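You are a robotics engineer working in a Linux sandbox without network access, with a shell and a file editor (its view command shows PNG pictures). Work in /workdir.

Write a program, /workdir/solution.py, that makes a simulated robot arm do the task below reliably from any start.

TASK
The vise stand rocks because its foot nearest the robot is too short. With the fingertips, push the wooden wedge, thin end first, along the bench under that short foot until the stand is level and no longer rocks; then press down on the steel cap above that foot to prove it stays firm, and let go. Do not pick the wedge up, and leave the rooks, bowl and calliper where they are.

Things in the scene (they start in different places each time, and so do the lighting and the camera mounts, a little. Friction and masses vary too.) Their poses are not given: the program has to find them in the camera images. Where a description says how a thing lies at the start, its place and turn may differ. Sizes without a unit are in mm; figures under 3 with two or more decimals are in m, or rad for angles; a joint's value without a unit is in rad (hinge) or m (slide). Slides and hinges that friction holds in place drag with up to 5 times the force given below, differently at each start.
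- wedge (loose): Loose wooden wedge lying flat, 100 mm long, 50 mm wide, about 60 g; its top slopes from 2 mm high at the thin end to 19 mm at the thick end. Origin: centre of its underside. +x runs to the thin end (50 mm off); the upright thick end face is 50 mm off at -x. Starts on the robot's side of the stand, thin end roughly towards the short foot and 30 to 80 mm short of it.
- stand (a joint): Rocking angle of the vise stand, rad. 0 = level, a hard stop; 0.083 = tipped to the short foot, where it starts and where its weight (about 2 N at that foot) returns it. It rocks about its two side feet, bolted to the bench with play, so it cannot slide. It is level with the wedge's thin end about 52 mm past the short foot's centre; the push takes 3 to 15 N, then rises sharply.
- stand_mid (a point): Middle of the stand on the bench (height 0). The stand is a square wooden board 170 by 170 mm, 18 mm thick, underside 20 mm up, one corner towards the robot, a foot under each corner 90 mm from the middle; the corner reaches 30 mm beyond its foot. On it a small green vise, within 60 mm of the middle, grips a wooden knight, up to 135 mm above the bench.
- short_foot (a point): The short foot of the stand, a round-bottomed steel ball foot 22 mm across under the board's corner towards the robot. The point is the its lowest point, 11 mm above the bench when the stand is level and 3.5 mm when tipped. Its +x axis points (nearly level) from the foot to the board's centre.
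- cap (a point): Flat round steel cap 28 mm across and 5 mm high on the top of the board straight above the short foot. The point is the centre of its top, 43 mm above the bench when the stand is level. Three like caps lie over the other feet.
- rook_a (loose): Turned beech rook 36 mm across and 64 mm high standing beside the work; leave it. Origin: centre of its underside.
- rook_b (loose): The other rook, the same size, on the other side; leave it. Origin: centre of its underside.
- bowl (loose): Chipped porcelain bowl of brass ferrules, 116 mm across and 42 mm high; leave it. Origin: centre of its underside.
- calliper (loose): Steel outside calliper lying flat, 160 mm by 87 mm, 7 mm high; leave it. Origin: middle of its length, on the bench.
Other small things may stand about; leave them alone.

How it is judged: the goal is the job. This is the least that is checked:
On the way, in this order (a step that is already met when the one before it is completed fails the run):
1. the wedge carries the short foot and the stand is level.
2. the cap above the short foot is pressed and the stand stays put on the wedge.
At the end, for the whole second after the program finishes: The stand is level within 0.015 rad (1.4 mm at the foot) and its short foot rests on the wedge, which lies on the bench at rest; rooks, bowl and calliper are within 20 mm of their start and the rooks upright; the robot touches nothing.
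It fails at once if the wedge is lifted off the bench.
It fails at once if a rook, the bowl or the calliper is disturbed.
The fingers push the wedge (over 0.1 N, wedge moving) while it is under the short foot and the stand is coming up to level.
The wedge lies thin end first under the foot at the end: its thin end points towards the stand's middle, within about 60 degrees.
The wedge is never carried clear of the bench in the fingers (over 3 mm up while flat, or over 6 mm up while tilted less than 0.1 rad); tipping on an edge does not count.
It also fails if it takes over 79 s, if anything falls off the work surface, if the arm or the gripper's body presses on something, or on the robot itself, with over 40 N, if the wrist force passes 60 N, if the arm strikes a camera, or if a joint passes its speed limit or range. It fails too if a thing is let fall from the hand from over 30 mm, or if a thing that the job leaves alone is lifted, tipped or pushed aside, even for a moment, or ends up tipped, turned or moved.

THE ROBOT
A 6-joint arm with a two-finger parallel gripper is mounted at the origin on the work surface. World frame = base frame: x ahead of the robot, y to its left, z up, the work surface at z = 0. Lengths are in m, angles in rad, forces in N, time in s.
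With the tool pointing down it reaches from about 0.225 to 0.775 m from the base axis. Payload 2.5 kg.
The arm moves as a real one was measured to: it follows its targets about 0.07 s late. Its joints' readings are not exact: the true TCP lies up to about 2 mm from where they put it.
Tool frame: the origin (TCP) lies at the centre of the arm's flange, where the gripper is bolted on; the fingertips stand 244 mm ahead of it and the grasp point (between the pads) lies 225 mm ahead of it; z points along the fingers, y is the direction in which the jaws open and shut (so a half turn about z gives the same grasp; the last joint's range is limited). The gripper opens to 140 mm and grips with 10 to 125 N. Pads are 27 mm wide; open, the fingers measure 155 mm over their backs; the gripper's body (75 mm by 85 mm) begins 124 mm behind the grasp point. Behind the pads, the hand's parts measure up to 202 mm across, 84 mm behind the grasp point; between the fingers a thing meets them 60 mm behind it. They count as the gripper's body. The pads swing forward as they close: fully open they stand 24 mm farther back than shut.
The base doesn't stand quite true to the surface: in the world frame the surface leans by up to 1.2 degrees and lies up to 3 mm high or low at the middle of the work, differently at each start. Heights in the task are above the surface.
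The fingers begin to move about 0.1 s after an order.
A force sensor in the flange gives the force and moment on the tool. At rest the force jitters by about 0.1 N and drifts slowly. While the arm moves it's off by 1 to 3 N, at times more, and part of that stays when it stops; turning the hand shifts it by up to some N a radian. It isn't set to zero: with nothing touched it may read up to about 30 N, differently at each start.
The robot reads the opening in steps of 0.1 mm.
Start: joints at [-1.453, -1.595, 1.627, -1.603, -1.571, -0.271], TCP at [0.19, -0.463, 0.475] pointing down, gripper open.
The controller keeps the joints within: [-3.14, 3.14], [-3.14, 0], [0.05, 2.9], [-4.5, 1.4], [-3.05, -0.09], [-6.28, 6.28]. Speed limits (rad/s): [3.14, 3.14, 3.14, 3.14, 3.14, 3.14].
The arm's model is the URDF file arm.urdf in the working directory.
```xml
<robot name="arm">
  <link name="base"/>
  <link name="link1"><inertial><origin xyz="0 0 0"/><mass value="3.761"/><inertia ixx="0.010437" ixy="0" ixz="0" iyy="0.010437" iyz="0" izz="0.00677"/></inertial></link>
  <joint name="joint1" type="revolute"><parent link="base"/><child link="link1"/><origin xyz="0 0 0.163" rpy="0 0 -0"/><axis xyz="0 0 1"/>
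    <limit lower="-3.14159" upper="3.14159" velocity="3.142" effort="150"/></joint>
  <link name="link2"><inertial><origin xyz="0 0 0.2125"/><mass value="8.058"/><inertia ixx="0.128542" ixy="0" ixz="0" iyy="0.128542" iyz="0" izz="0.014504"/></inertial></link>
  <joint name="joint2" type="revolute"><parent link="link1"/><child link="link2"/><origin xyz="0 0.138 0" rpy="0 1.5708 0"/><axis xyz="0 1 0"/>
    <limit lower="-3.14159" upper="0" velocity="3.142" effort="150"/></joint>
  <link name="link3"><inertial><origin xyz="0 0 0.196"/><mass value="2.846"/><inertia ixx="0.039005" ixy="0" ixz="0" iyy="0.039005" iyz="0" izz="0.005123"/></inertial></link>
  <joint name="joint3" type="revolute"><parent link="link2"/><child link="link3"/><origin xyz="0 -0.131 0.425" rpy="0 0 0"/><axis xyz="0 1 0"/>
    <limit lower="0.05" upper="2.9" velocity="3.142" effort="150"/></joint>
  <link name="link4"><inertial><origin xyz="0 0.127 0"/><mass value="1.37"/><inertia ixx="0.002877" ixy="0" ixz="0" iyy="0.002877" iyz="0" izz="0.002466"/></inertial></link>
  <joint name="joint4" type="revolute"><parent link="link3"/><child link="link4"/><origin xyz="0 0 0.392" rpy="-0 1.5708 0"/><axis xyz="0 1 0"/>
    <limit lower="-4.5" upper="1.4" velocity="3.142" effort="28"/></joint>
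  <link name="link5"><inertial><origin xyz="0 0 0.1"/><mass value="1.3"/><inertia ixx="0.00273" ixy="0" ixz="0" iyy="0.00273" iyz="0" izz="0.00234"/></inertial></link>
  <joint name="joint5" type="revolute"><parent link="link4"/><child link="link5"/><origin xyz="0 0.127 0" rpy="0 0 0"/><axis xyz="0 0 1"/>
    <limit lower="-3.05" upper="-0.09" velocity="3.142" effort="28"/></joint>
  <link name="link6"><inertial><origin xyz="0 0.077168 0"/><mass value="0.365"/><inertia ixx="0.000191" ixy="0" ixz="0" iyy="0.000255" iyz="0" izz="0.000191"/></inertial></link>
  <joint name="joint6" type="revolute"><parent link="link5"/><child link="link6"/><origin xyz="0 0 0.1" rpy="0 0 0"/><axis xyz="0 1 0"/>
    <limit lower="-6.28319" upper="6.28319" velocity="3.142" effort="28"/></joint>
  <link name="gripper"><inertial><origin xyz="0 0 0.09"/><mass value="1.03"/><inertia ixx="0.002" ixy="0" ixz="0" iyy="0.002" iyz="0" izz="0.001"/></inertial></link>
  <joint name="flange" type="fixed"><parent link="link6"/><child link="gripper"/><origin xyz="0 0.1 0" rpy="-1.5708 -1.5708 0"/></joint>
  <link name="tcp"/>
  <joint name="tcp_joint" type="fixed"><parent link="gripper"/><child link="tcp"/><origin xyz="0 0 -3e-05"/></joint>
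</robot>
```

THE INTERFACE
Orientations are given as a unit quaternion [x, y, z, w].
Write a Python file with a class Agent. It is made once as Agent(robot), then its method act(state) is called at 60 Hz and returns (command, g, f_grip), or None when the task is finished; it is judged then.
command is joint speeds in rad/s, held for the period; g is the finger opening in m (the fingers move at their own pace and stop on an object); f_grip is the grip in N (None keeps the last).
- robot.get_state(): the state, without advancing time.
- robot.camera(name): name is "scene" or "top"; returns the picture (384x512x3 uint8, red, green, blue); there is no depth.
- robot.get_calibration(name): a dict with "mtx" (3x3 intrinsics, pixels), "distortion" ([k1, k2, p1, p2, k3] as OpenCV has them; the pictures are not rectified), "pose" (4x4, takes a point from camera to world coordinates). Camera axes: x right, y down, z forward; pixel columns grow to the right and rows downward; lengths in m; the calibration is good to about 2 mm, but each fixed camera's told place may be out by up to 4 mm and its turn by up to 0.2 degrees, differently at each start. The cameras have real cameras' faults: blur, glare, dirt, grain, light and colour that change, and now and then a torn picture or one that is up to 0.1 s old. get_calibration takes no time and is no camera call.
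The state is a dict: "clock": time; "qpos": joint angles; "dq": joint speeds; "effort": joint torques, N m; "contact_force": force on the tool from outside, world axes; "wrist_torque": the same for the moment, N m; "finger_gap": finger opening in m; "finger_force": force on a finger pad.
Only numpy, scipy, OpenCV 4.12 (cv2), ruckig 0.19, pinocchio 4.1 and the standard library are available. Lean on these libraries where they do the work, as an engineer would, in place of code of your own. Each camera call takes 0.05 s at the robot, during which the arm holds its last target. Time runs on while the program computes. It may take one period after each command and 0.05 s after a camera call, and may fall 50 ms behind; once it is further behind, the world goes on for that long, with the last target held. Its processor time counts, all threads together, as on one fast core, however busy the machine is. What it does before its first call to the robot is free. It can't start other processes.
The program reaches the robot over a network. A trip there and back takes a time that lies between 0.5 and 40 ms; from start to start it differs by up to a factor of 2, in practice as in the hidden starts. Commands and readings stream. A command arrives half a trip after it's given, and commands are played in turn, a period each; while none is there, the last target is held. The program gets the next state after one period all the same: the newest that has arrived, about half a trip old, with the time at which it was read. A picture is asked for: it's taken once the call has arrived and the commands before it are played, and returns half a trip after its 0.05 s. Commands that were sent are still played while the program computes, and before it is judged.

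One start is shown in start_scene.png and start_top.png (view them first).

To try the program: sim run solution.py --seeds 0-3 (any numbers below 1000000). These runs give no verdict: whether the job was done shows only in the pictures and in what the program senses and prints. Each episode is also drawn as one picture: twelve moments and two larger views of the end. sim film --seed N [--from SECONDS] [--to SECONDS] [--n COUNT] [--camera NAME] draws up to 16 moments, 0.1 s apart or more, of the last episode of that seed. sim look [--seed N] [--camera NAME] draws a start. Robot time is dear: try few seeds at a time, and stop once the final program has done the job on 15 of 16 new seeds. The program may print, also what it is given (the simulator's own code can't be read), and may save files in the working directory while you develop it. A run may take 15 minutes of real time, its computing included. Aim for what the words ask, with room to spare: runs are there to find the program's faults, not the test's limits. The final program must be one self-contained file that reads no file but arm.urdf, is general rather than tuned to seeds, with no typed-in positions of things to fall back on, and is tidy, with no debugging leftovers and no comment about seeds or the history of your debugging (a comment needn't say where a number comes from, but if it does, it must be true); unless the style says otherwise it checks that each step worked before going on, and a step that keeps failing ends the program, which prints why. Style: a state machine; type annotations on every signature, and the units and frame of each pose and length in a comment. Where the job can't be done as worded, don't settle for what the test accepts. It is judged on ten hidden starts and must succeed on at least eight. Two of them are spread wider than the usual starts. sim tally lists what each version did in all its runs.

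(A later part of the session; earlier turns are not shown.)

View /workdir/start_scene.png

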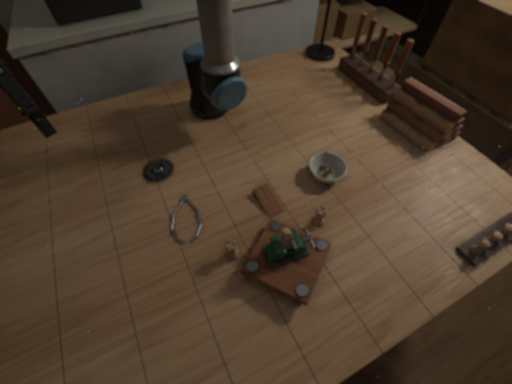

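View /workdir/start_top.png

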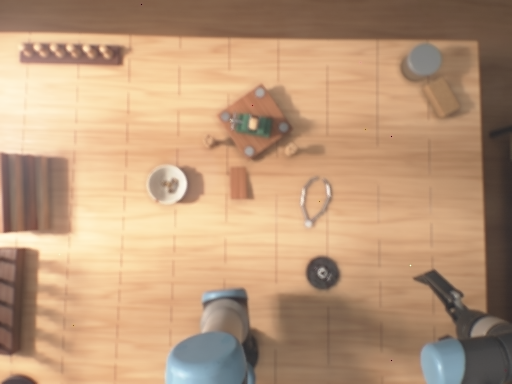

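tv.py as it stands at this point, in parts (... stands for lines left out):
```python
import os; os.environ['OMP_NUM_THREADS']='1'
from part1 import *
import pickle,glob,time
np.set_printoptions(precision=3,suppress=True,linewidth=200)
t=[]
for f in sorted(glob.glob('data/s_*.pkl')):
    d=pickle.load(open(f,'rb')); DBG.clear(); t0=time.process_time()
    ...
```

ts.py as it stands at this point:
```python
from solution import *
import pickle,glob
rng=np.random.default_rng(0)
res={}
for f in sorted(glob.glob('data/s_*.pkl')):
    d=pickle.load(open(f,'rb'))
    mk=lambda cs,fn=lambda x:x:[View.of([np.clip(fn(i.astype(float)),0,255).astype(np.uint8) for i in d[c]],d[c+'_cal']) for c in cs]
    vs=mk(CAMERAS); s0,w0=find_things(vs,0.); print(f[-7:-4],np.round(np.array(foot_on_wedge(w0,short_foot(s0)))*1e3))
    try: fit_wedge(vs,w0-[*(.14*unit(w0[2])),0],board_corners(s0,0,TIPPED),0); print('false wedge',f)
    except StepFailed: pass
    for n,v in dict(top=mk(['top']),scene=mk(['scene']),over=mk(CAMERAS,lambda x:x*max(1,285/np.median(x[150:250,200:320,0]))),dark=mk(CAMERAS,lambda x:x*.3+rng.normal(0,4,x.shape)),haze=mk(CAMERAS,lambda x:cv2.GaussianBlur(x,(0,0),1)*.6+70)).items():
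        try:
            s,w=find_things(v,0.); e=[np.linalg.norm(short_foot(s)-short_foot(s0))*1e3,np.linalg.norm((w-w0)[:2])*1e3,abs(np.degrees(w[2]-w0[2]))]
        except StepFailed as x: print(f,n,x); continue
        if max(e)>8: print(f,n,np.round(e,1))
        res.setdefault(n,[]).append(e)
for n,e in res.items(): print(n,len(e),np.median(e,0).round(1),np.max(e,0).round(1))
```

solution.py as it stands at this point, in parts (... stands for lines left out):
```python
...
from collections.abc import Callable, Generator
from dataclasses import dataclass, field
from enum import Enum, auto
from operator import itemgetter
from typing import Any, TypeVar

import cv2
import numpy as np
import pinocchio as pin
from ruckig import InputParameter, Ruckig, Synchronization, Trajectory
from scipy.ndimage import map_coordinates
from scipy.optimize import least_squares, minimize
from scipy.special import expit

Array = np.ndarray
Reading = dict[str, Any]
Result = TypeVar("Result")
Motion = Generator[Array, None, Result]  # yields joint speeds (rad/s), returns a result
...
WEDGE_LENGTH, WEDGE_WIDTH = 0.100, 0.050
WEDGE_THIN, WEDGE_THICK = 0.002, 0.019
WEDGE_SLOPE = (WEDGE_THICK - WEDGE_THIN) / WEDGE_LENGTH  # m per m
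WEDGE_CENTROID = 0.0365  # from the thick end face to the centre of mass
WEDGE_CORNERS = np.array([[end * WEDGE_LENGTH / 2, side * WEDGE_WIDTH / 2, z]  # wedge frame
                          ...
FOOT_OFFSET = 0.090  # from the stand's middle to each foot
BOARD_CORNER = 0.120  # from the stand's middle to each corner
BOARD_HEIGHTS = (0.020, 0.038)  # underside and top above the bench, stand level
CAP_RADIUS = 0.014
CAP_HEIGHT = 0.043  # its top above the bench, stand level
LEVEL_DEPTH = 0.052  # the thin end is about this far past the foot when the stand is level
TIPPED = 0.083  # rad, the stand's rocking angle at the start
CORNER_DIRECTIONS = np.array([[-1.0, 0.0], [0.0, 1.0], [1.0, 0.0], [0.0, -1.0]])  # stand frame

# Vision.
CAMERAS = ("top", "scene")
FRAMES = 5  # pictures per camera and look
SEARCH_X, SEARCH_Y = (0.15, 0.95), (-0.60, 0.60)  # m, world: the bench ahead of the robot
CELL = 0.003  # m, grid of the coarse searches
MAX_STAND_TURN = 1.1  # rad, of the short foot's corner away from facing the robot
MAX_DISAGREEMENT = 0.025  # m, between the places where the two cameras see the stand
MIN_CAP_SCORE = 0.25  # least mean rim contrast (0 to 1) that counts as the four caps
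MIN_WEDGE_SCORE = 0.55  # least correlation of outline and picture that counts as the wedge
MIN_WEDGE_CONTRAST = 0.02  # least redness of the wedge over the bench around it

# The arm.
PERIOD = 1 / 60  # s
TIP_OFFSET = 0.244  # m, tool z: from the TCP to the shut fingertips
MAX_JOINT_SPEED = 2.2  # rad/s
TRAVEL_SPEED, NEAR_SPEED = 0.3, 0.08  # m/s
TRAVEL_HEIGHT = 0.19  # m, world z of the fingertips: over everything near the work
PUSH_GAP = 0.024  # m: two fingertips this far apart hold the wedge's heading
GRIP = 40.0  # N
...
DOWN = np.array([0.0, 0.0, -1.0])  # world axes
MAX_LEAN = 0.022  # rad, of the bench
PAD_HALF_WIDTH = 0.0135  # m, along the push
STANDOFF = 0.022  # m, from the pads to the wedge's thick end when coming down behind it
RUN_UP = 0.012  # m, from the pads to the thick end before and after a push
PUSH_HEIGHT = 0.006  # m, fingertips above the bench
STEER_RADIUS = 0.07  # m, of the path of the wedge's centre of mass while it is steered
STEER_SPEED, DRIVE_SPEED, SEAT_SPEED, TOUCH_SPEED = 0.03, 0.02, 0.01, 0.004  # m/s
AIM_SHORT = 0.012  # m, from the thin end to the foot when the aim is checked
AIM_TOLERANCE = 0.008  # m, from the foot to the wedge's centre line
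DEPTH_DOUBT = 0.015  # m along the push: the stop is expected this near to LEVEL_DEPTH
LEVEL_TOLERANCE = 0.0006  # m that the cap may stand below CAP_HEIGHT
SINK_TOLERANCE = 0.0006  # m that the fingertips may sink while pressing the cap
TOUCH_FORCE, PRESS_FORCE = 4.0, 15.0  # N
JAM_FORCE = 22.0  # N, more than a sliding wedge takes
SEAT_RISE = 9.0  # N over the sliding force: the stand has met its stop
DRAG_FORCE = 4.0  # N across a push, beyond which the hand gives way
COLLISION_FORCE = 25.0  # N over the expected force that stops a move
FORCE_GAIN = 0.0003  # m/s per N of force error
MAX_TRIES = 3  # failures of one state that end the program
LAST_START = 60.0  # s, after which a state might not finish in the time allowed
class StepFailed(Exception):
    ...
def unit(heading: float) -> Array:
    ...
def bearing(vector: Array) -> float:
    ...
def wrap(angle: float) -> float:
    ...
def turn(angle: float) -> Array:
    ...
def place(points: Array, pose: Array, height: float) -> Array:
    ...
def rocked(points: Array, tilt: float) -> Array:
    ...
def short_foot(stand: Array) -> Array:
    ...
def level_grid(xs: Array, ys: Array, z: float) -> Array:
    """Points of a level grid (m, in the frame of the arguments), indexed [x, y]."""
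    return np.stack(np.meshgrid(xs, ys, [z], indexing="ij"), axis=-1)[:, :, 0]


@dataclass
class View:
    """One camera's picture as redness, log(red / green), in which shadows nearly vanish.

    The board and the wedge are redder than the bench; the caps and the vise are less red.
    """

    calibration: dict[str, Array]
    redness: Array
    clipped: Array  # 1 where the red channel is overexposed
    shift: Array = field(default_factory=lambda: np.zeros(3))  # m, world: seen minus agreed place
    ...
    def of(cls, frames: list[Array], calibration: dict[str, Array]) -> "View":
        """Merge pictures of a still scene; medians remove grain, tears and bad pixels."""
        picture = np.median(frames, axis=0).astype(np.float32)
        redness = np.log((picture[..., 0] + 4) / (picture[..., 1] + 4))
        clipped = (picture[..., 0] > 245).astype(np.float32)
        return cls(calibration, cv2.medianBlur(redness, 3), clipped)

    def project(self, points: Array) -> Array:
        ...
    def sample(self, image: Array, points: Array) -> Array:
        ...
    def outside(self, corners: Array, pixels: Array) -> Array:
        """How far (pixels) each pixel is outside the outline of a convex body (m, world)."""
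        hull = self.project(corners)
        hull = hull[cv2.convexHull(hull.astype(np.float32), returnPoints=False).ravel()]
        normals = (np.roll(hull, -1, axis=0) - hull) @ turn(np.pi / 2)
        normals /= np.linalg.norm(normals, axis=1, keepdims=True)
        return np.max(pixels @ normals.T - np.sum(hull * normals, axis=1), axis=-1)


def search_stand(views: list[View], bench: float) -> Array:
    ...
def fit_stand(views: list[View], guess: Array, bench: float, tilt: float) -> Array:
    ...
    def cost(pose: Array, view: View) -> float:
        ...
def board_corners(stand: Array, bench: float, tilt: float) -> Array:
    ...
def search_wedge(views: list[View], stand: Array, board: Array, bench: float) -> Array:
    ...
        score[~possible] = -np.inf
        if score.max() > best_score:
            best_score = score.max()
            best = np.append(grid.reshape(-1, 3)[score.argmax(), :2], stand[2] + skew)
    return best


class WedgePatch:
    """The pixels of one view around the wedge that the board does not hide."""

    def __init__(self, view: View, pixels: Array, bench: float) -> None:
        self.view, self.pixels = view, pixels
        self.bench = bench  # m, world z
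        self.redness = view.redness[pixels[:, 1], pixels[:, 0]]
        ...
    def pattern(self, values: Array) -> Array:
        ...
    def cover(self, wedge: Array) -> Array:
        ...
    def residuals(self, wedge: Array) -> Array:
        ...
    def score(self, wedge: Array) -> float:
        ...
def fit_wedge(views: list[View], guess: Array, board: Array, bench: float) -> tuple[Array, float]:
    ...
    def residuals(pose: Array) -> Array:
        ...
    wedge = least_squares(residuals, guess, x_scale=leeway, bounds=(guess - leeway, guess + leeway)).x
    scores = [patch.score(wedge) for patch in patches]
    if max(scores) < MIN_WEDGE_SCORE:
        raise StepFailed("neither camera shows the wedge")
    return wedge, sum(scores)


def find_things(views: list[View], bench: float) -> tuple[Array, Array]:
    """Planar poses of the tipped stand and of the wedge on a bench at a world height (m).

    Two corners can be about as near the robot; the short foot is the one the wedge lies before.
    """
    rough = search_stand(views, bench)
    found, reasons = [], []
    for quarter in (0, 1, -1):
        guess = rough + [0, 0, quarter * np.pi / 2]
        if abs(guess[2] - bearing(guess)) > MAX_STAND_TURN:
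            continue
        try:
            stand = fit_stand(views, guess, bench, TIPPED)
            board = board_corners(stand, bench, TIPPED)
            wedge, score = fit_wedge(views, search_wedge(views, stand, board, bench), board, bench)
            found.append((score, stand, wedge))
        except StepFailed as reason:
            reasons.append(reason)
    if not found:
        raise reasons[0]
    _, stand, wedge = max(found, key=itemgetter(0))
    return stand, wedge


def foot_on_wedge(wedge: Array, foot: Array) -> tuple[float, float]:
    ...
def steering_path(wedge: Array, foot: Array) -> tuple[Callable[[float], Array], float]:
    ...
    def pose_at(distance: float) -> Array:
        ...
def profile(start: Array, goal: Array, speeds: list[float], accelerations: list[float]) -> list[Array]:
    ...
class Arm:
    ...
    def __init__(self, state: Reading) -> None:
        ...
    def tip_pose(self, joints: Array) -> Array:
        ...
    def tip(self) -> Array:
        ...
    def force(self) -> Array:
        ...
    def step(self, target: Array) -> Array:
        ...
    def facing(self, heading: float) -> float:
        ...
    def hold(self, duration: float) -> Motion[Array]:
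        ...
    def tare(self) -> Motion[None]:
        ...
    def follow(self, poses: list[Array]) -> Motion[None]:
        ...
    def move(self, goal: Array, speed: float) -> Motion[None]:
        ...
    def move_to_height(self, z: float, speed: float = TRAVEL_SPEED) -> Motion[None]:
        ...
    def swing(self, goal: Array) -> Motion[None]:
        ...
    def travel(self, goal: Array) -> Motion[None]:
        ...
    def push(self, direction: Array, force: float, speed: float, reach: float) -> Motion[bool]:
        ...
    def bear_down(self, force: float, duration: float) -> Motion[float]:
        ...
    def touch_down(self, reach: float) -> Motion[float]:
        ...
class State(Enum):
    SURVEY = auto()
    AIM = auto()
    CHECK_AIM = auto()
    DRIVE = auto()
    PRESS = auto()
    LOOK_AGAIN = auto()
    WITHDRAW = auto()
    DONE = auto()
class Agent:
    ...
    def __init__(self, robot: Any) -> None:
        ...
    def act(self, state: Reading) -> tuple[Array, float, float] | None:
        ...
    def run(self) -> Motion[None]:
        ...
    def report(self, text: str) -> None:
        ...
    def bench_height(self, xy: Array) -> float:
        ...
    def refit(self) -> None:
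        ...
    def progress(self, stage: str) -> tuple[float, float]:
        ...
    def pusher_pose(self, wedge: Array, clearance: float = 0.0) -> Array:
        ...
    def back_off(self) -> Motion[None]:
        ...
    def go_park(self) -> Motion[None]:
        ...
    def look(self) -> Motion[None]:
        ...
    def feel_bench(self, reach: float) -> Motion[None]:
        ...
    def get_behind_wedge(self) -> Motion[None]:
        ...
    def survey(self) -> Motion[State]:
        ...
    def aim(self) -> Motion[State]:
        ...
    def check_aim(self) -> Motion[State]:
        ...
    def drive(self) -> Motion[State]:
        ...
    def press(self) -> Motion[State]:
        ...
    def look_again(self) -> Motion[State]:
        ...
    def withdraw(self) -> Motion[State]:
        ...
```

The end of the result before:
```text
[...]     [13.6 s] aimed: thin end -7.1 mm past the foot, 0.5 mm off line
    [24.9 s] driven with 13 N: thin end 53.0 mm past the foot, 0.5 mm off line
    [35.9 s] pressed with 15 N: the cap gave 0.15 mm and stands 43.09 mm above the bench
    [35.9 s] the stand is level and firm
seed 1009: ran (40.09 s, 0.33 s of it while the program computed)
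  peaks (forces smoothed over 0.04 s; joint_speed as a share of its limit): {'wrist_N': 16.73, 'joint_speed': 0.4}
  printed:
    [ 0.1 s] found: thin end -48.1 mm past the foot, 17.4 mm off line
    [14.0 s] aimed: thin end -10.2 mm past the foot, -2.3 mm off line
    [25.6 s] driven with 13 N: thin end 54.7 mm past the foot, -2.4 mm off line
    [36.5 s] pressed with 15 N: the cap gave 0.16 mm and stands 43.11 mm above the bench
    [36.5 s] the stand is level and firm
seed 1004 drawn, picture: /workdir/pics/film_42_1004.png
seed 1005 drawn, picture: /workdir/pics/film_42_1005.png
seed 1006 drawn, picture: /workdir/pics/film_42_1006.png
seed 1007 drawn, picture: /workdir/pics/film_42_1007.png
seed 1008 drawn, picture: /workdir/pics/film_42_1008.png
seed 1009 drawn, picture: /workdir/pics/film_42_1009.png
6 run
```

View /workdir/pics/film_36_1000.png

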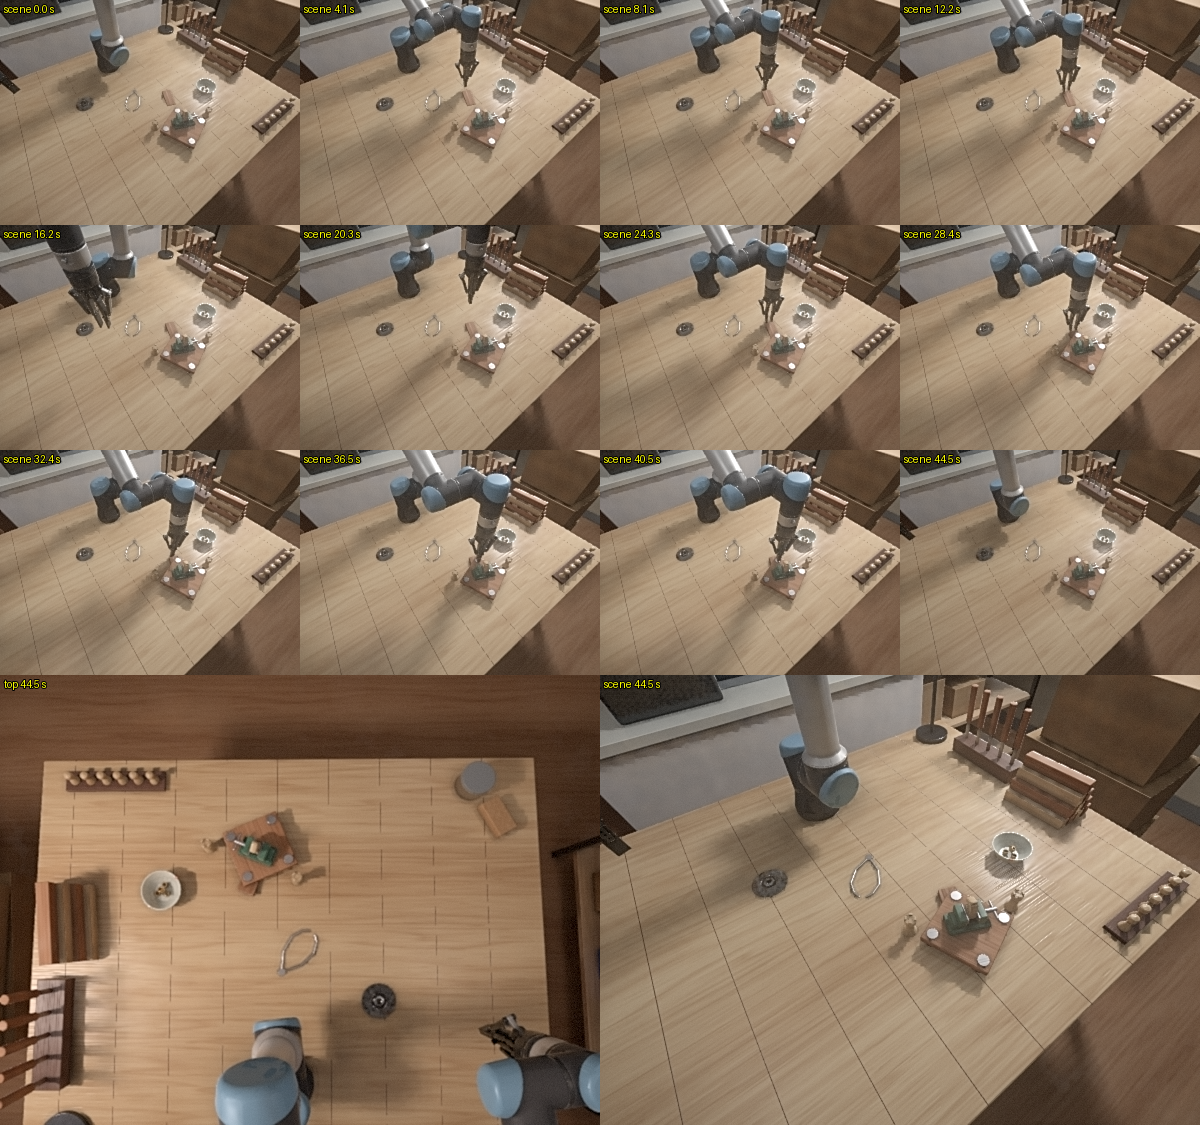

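```bash
cd /workdir; cp solution.py sol_v1.py; cat solution.py > dev.py; cat >> dev.py <<'E'

import pickle
_of=View.of.__func__; RAW=[]
View.of=classmethod(lambda c,f,k:(RAW.append((f,k)),_of(c,f,k))[1])
_A=Agent
class Agent(_A):
    def check_aim(s):
        yield from s.look(); w=s.wedge.copy(); s.refit(); s.progress('aimed'); print('pred',w,'fit',s.wedge,s.views[0].shift)
        tag='%.5f'%RAW[0][1]['pose'][0][3]; print('tag',tag)
        pickle.dump((RAW,s.stand,w,s.bench_height(w[:2])),open('data/a_%s.pkl'%tag,'wb'))
        return State.DONE
E
sim run dev.py --seeds 1006,1007
cat > ta.py <<'E'
from solution import *
import pickle,glob
rows=[]
for f in sorted(glob.glob('data/a_*.pkl')):
    RAW,st,wp,b=pickle.load(open(f,'rb'))
    for k in (0,1):
        vs=[View.of(*r) for r in RAW[2*k:2*k+2]]
        w=find_things(vs,b)[1] if k==0 else wp
        s=fit_stand(vs,st,b,TIPPED);B=board_corners(s,b,TIPPED);w2,sc=fit_wedge(vs,w,B,b)
        print(f,k,np.round((w2-w)*1e3,1),round(sc,2),np.round(np.array(foot_on_wedge(w2,short_foot(s)))*1e3,1))
        t=[]
        for v,(fr,_) in zip(vs,RAW[2*k:2*k+2]):
            c=v.project(np.array([[*w[:2],b]]))[0].astype(int)-40
            crop=lambda im:cv2.resize(im[c[1]:c[1]+80,c[0]:c[0]+80],(480,480),interpolation=cv2.INTER_CUBIC)
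            r=crop(v.redness)
            for im in (crop(np.median(fr,0).astype(np.uint8)),cv2.cvtColor(np.clip(110+500*(r-np.median(r)),0,255).astype(np.uint8),8)):
                cv2.polylines(im,[cv2.convexHull(np.rint((v.project(place(WEDGE_CORNERS,w2,b))-c+.5)*6-.5).astype(np.int32))],True,(0,0,255));t.append(im)
        rows.append(np.hstack(t))
cv2.imwrite('o.png',np.vstack(rows)[...,::-1])
E
python ta.py
```

View /workdir/o.png

```text
seed 1006: ran (17.09 s, 0.42 s of it while the program computed)
  peaks (forces smoothed over 0.04 s; joint_speed as a share of its limit): {'wrist_N': 13.99, 'joint_speed': 0.37}
  printed:
    [ 0.1 s] found: thin end -62.3 mm past the foot, 7.6 mm off line
    [14.9 s] aimed: thin end -17.2 mm past the foot, -8.5 mm off line
    pred [ 0.4469841   0.15612854 -0.15290395] fit [0.44093753 0.15467824 0.0077304 ] [-9.97046491e-05 -2.06917795e-03  0.00000000e+00]
    tag 0.39268
seed 1007: ran (17.2 s, 0.62 s of it while the program computed)
  peaks (forces smoothed over 0.04 s; joint_speed as a share of its limit): {'wrist_N': 14.51, 'joint_speed': 0.37}
  printed:
    [ 0.1 s] found: thin end -40.2 mm past the foot, 8.1 mm off line
    [14.9 s] aimed: thin end -14.7 mm past the foot, -5.4 mm off line
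    pred [0.49706047 0.01582985 0.01405329] fit [0.49408935 0.01822916 0.05953338] [-0.0016617  -0.00079995  0.        ]
    tag 0.40171
seed 1006 drawn, picture: /workdir/pics/film_44_1006.png
seed 1007 drawn, picture: /workdir/pics/film_44_1007.png
2 run
data/a_0.39268.pkl 0 [0.2 2.  6.1] 0.93 [-62.2   4.6]
data/a_0.39268.pkl 1 [ -6.   -1.5 160.7] 0.89 [-17.2  -8.5]
data/a_0.40171.pkl 0 [ 0.1 -0.  -0.1] 1.73 [-40.6   8.4]
data/a_0.40171.pkl 1 [-3.   2.4 45.5] 1.69 [-14.7  -5.4]
```

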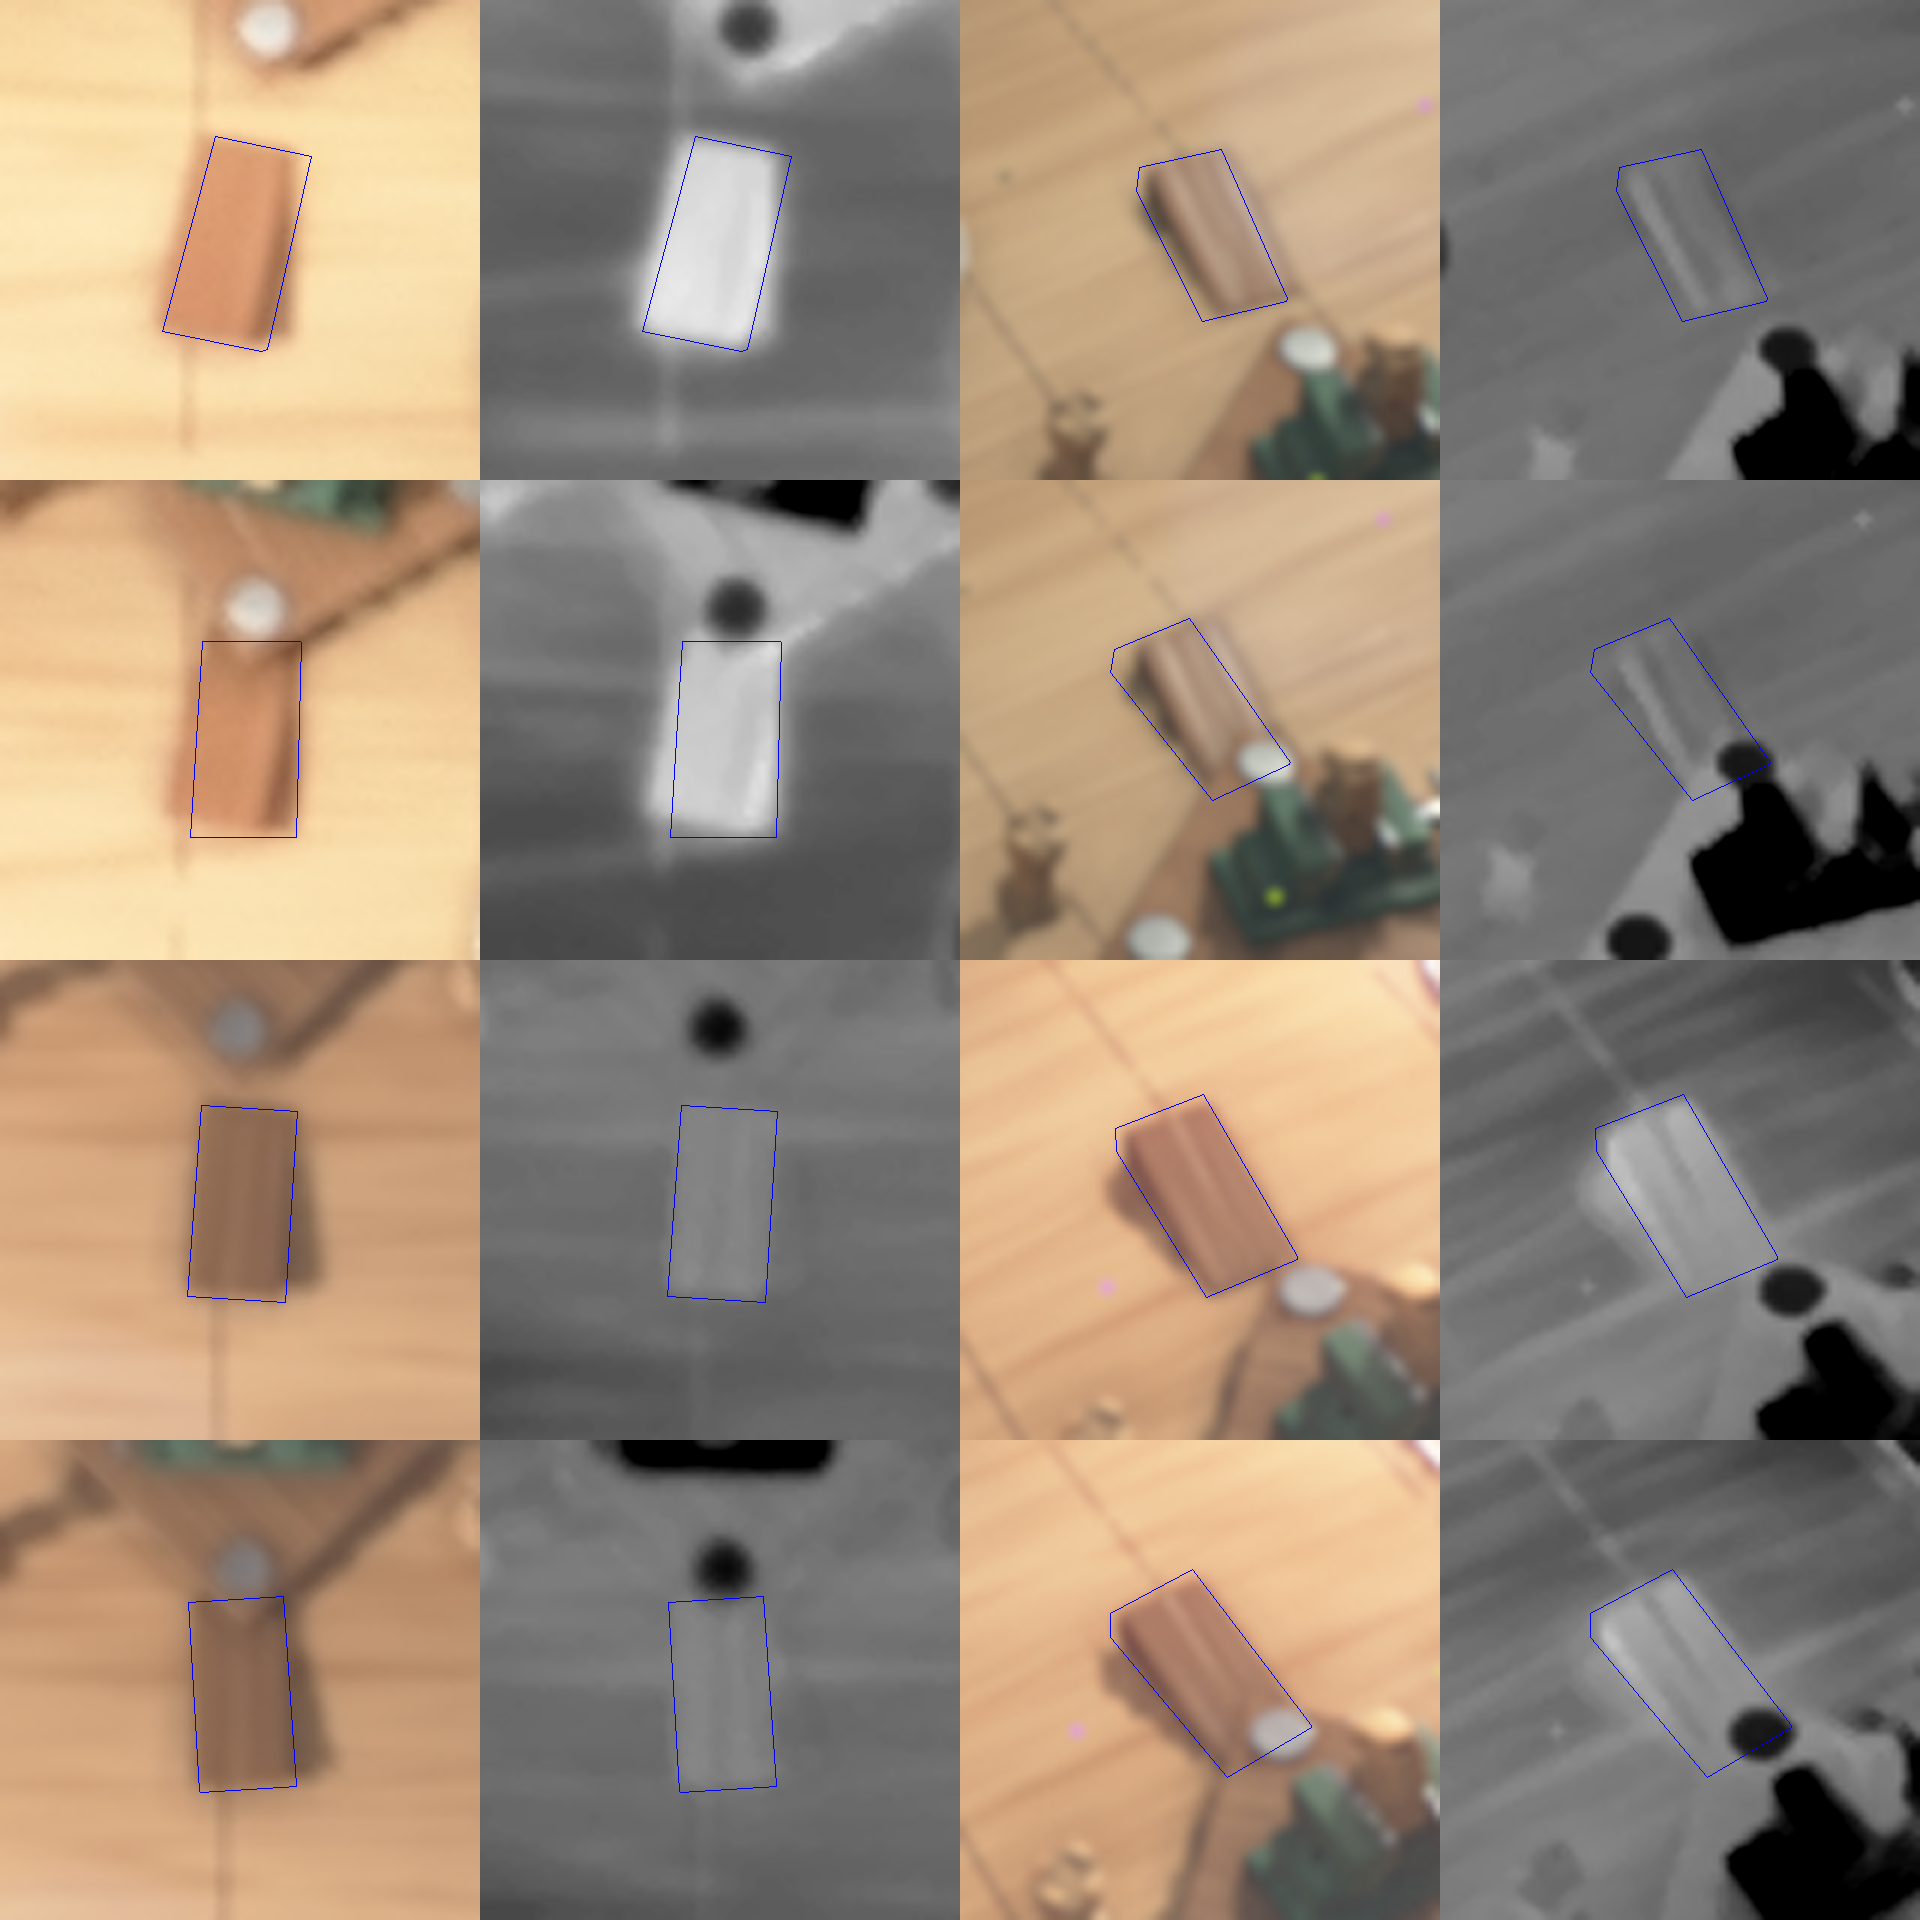

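```bash
cd /workdir; python - <<'E'
s=open('solution.py').read()
def rep(a,b):
    global s
    assert s.count(a)==1,a
    s=s.replace(a,b)
def between(a,b,new):
    global s
    i=s.index(a); j=s.index(b,i)
    s=s[:i]+new+s[j:]
rep("    clipped: Array  # 1 where the red channel is overexposed\n","")
rep("    redness: Array\n","    picture: Array\n    redness: Array\n")
rep("        clipped = (picture[..., 0] > 245).astype(np.float32)\n","")
rep("cls(calibration, cv2.medianBlur(redness, 3), clipped)","cls(calibration, cv2.medianBlur(picture, 3), cv2.medianBlur(redness, 3))")
rep("One camera's picture as redness,","One camera's picture and its redness,")
rep("import least_squares, minimize","import minimize")
between("class WedgePatch","def find_things",'''def cast(points: Array, shadow: Array, bench: float) -> Array:
    """Shadows (m, world) of points (m, world) on a bench at a world height (m).

    `shadow` is a shadow's world xy offset, in m per m of height.
    """
    return points + (points[:, 2:] - bench) * np.append(shadow, -1.0)


class WedgePatch:
    """The pixels of one view around the wedge that the board does not hide."""

    def __init__(self, view: View, guess: Array, board: Array, bench: float) -> None:
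        self.view = view
        self.board = board  # m, world: the board's corners
        self.bench = bench  # m, world z
        rows, columns = np.indices(view.redness.shape)
        pixels = np.column_stack([columns.ravel(), rows.ravel()])
        surround = place(WEDGE_CORNERS * [1.5, 2.0, 1.0], guess, bench)  # m, world; guess: planar pose
        pixels = pixels[view.outside(surround, pixels) < 0]
        pixels = pixels[view.outside(board, pixels) > 2.5]
        self.pixels = pixels.astype(float)
        self.colours = view.picture[pixels[:, 1], pixels[:, 0]].astype(float)
        self.redness = view.redness[pixels[:, 1], pixels[:, 0]].astype(float)
        self.shading = np.column_stack([np.ones(len(pixels)), pixels - view.project(surround).mean(axis=0)])

    def cover(self, corners: Array) -> Array:
        """How much (0 to 1) of each pixel a convex body (m, world) covers."""
        return expit(-self.view.outside(corners, self.pixels) / EDGE_BLUR)

    def unexplained(self, values: Array, *regions: Array) -> Array:
        """What is left of pixel values after fitting an even gradient and a value per region."""
        basis = np.column_stack([self.shading, *regions])
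        return values - basis @ np.linalg.solve(basis.T @ basis + 1e-3 * np.eye(basis.shape[1]),
                                                basis.T @ values)

    def red_match(self, wedge: Array) -> tuple[float, float]:
        """Correlation of the redness with a wedge at a planar pose, and its step at the outline."""
        outline = self.unexplained(self.cover(place(WEDGE_CORNERS, wedge, self.bench)))
        redness = self.unexplained(self.redness)
        step = outline @ redness / (outline @ outline + 1e-9)
        return float(step * np.linalg.norm(outline) / (np.linalg.norm(redness) + 1e-9)), float(step)

    def colour_misfit(self, wedge: Array, shadow: Array) -> float:
        """Log spread of the colours that bench, top, sides and shadows leave unexplained.

        `wedge` is a planar pose and `shadow` as for `cast`. Summed over views, the logarithm
        gives the most weight to the view that the model explains best.
        """
        corners = place(WEDGE_CORNERS, wedge, self.bench)  # m, world
        body, top = self.cover(corners), self.cover(corners[WEDGE_CORNERS[:, 2] > 0])
        own, boards = (self.cover(cast(points, shadow, self.bench)) for points in (corners, self.board))
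        rest = self.unexplained(self.colours, body, top, np.maximum(own - body, 0) * (1 - boards),
                                boards * (1 - body), boards * body)
        return float(np.linalg.slogdet(rest.T @ rest / len(rest) + np.eye(3))[1])


def fit_wedge(views: list[View], guess: Array, board: Array, bench: float) -> tuple[Array, float]:
    """Planar pose of the wedge, and the sum of its correlations with the views' redness.

    Redness gives a first fit. Glare bleaches the wedge and overexposure reddens its shadow,
    so the fit is then refined in full colour, together with the direction of the shadows.
    `guess` is a planar pose, `board` the board's corners (m, world), `bench` a world height (m).
    """
    patches = [WedgePatch(view, guess, board, bench) for view in views]
    patches = [patch for patch in patches if len(patch.pixels) > 100]
    if not patches:
        raise StepFailed("the wedge is out of sight of both cameras")
    scale = np.array([0.01, 0.01, 0.2])  # m, m, rad of the planar pose per unit of the search

    def red_cost(offset: Array) -> float:
        return -sum(max(0.0, patch.red_match(guess + scale * offset)[0]) ** 2 for patch in patches)

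    def colour_cost(unknowns: Array) -> float:
        return sum(patch.colour_misfit(guess + scale * unknowns[:3], unknowns[3:]) for patch in patches)

    def descend(cost: Callable[[Array], float], start: Array) -> Array:
        return minimize(cost, start, method="L-BFGS-B", bounds=[(x - 2, x + 2) for x in start],
                        options={"eps": 1e-4, "ftol": 1e-5, "maxiter": 30}).x

    offset = descend(red_cost, np.zeros(3))
    starts = [np.append(offset, length * unit(angle))
              for length in (0.5, 1.1) for angle in np.linspace(0, 2 * np.pi, 12, endpoint=False)]
    wedge = guess + scale * descend(colour_cost, min(starts, key=colour_cost))[:3]
    matches = [patch.red_match(wedge) for patch in patches]
    if not any(score > MIN_WEDGE_SCORE and step > MIN_WEDGE_CONTRAST for score, step in matches):
        raise StepFailed("neither camera shows the wedge")
    return wedge, sum(score for score, _ in matches)


''')
rep("MAX_STAND_TURN = ","EDGE_BLUR = 0.7  # pixels\nMAX_STAND_TURN = ")
rep("return np.max(pixels @ normals.T - np.sum(hull * normals, axis=1), axis=-1)","return np.max([pixels @ normal - corner @ normal for corner, normal in zip(hull, normals)], axis=0)")
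open('solution.py','w').write(s)
E
cat > tc.py <<'E'
import os; os.environ['OMP_NUM_THREADS']='1';os.environ['OPENBLAS_NUM_THREADS']='1'
import solution as N, sol_v1 as O, pickle,glob,time,numpy as np
np.set_printoptions(precision=1,suppress=True,linewidth=200)
cases=[]
for f in sorted(glob.glob('data/s_*.pkl')):
    d=pickle.load(open(f,'rb')); cases.append((f[-7:-4],[(d[c],d[c+'_cal']) for c in N.CAMERAS],0.))
for f in sorted(glob.glob('data/a_*.pkl')):
    R,st,wp,b=pickle.load(open(f,'rb')); cases+=[(f[-9:-4],R[:2],b),('aimed, pusher %.1f'%np.degrees(wp[2]),R[2:],b)]
D={O:[],N:[]}
for n,raw,b in cases:
    print(n,end=' ')
    for M in (O,N):
        vs=[M.View.of(*r) for r in raw]; t=time.process_time(); s,w=M.find_things(vs,b); t=time.process_time()-t
        s=M.fit_stand(vs,s,b,M.TIPPED);B=M.board_corners(s,b,M.TIPPED)
        q=lambda w:np.r_[np.array(M.foot_on_wedge(w,M.short_foot(s)))*1e3,np.degrees(w[2])]
        M.MIN_WEDGE_SCORE=M.MIN_WEDGE_CONTRAST=-1
        e=[q(M.fit_wedge([v],w,B,b)[0]) for v in vs]; D[M].append(e[0]-e[1])
        M.MIN_WEDGE_SCORE,M.MIN_WEDGE_CONTRAST=.55,.02
        print('| %.1fs'%t,q(w),'top-scene',e[0]-e[1],end=' ')
    print()
for M in D: print(M.__name__,np.sqrt(np.mean(np.square(D[M]),0)),np.abs(D[M]).max(0))
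E
python tc.py; python ta.py; OPENBLAS_NUM_THREADS=1 python ts.py | grep -v '^0'
```

View /workdir/o.png

```text
000 | 0.5s [-36.1  -9.8 -16.5] top-scene [  5.3 -10.   11. ] | 0.5s [-40.1  -9.1 -18.8] top-scene [ 5.7  0.7 -0.5] 
001 | 0.3s [-60.  -17.5  35. ] top-scene [-2.5  6.1 -0.6] | 0.5s [-56.8 -18.7  36.5] top-scene [2.  3.8 0.3] 
002 | 0.3s [-44.8  21.8 -26. ] top-scene [ 0.6  2.  -1.5] | 0.6s [-45.9  19.7 -26.7] top-scene [ 0.1  0.7 -0.9] 
003 | 0.4s [-53.7 -18.2  -0.6] top-scene [-3.  -2.   1.1] | 0.6s [-55.6 -14.7  -5.2] top-scene [-3.5  2.2 -1.9] 
004 | 0.4s [-54.1 -35.8 -10.3] top-scene [ 5.3 -6.3  5.4] | 0.6s [-57.9 -35.2 -12.6] top-scene [ 1.1  0.1 -0.6] 
005 | 0.3s [-58.5  25.2 -22.1] top-scene [1.2 0.6 0. ] | 0.4s [-57.9  24.7 -22.5] top-scene [ 3.6 -1.3 -0.2] 
006 | 0.2s [-49.5 -16.3   2. ] top-scene [ 2.   2.2 -0.3] | 0.4s [-50.2 -15.7   1.4] top-scene [-0.8  2.8 -2.3] 
007 | 0.5s [-40.7   9.9 -31.7] top-scene [-0.2 -1.2  3.6] | 0.9s [-43.3   4.7 -29. ] top-scene [ 2.1  2.6 -2. ] 
008 | 0.3s [-58.   21.4 -12.9] top-scene [ 0.4 -2.3  2.4] | 0.3s [-58.8  22.1 -14.9] top-scene [ 1.   1.6 -1.1] 
009 | 0.3s [-41.9   8.4 -28.3] top-scene [ -1.3 -11.1   8.7] | 0.4s [-40.8   5.7 -29. ] top-scene [ 2.2 -0.4 -1. ] 
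010 | 0.4s [-72.1  -2.6 -29.6] top-scene [ 3.2 -0.4 -0.2] | 0.6s [-73.4  -4.8 -30.2] top-scene [ 2.  -0.2 -1.2] 
011 | 0.4s [-37.4  -5.1   1.5] top-scene [-6.  -4.   4.7] | 0.7s [-38.2  -4.8   0.5] top-scene [ 0.5  3.4 -3.3] 
012 | 0.4s [-63.2 -31.5   5.1] top-scene [-4.5 -0.5  1. ] | 0.5s [-61.6 -29.    4. ] top-scene [-0.7  0.3 -0.4] 
013 | 0.3s [-35.9 -21.7  12.4] top-scene [-0.9  3.6 -0.2] | 0.6s [-35.5 -23.1  12.5] top-scene [ 1.   1.5 -0.3] 
014 | 0.6s [-54.2  -9.7  23.8] top-scene [-2.3  1.   0.7] | 1.0s [-52.7  -8.6  22.8] top-scene [ 0.6  4.  -1.4] 
015 | 0.8s [-70.9  -7.7 -25.1] top-scene [ 0.6 -1.2  2.3] | 1.4s [-69.8  -5.9 -26. ] top-scene [ 1.5  4.2 -2.3] 
016 | 0.4s [-75.8  12.1   8.9] top-scene [-2.1  0.6  1.7] | 0.6s [-73.8  12.6   8.6] top-scene [ 2.4  5.7 -2.1] 
017 | 0.4s [-58.1 -12.6   3.8] top-scene [-0.8  1.4 -1.1] | 0.7s [-60.4 -11.2   1.9] top-scene [-0.1  0.2 -0.7] 
018 | 0.3s [-52.6  -5.3   0. ] top-scene [-11.5   0.4   4.8] | 0.6s [-52.4  -4.6   0.2] top-scene [ 0.3  1.4 -1.6] 
019 | 0.4s [-44.4  -7.8 -14.9] top-scene [-0.7  0.1  1.5] | 0.6s [-45.5  -3.8 -18.1] top-scene [ 2.8  1.  -1.8] 
39268 | 0.4s [-62.    7.3 -11.2] top-scene [ -0.5 -12.4   4.9] | 0.7s [-60.6  -8.4  -6.2] top-scene [-5.7  5.9 -5.4] 
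aimed, pusher -8.8 | 0.4s [-17.   -7.9   1.1] top-scene [ 0.9  3.  -6.7] | 0.6s [-10.2  -7.5  -3.9] top-scene [-9.9  1.8 -1. ] 
40171 | 0.4s [-40.7   8.4  -3.9] top-scene [ 1.1  1.2 -1. ] | 0.6s [-38.4   6.3  -4.4] top-scene [-0.8  2.9 -2. ] 
aimed, pusher 0.8 | 0.4s [-15.2  -7.6   4.5] top-scene [-1.   6.8 -4.8] | 0.6s [-12.3  -2.6  -0.1] top-scene [-2.7  0.7 -1.2] 
sol_v1 [3.5 4.8 4.1] [11.5 12.4 11. ]
solution [3.1 2.7 1.9] [9.9 5.9 5.4]
data/a_0.39268.pkl 0 [ 0.8 -0.1 19.1] 1.47 [-59.6 -10.5]
data/a_0.39268.pkl 1 [ 2.2  2.1 86.1] 1.33 [-9.7 -7.6]
data/a_0.40171.pkl 0 [0.  0.1 1.2] 1.7 [-38.4   6.1]
data/a_0.40171.pkl 1 [-0.   3.6 -9.1] 1.66 [-11.9  -3. ]
data/s_007.pkl haze neither camera shows the wedge
data/s_017.pkl scene neither camera shows the wedge
top 20 [2.2 2.6 0.8] [5.8 7.6 2.9]
scene 19 [2.  2.2 0.3] [5.8 5.  2.5]
over 20 [0.2 1.2 0.7] [1.  7.1 8. ]
dark 20 [0.6 0.7 0.3] [1.5 2.5 3.6]
haze 19 [0.3 0.4 0.3] [1.5 1.7 1.4]
```

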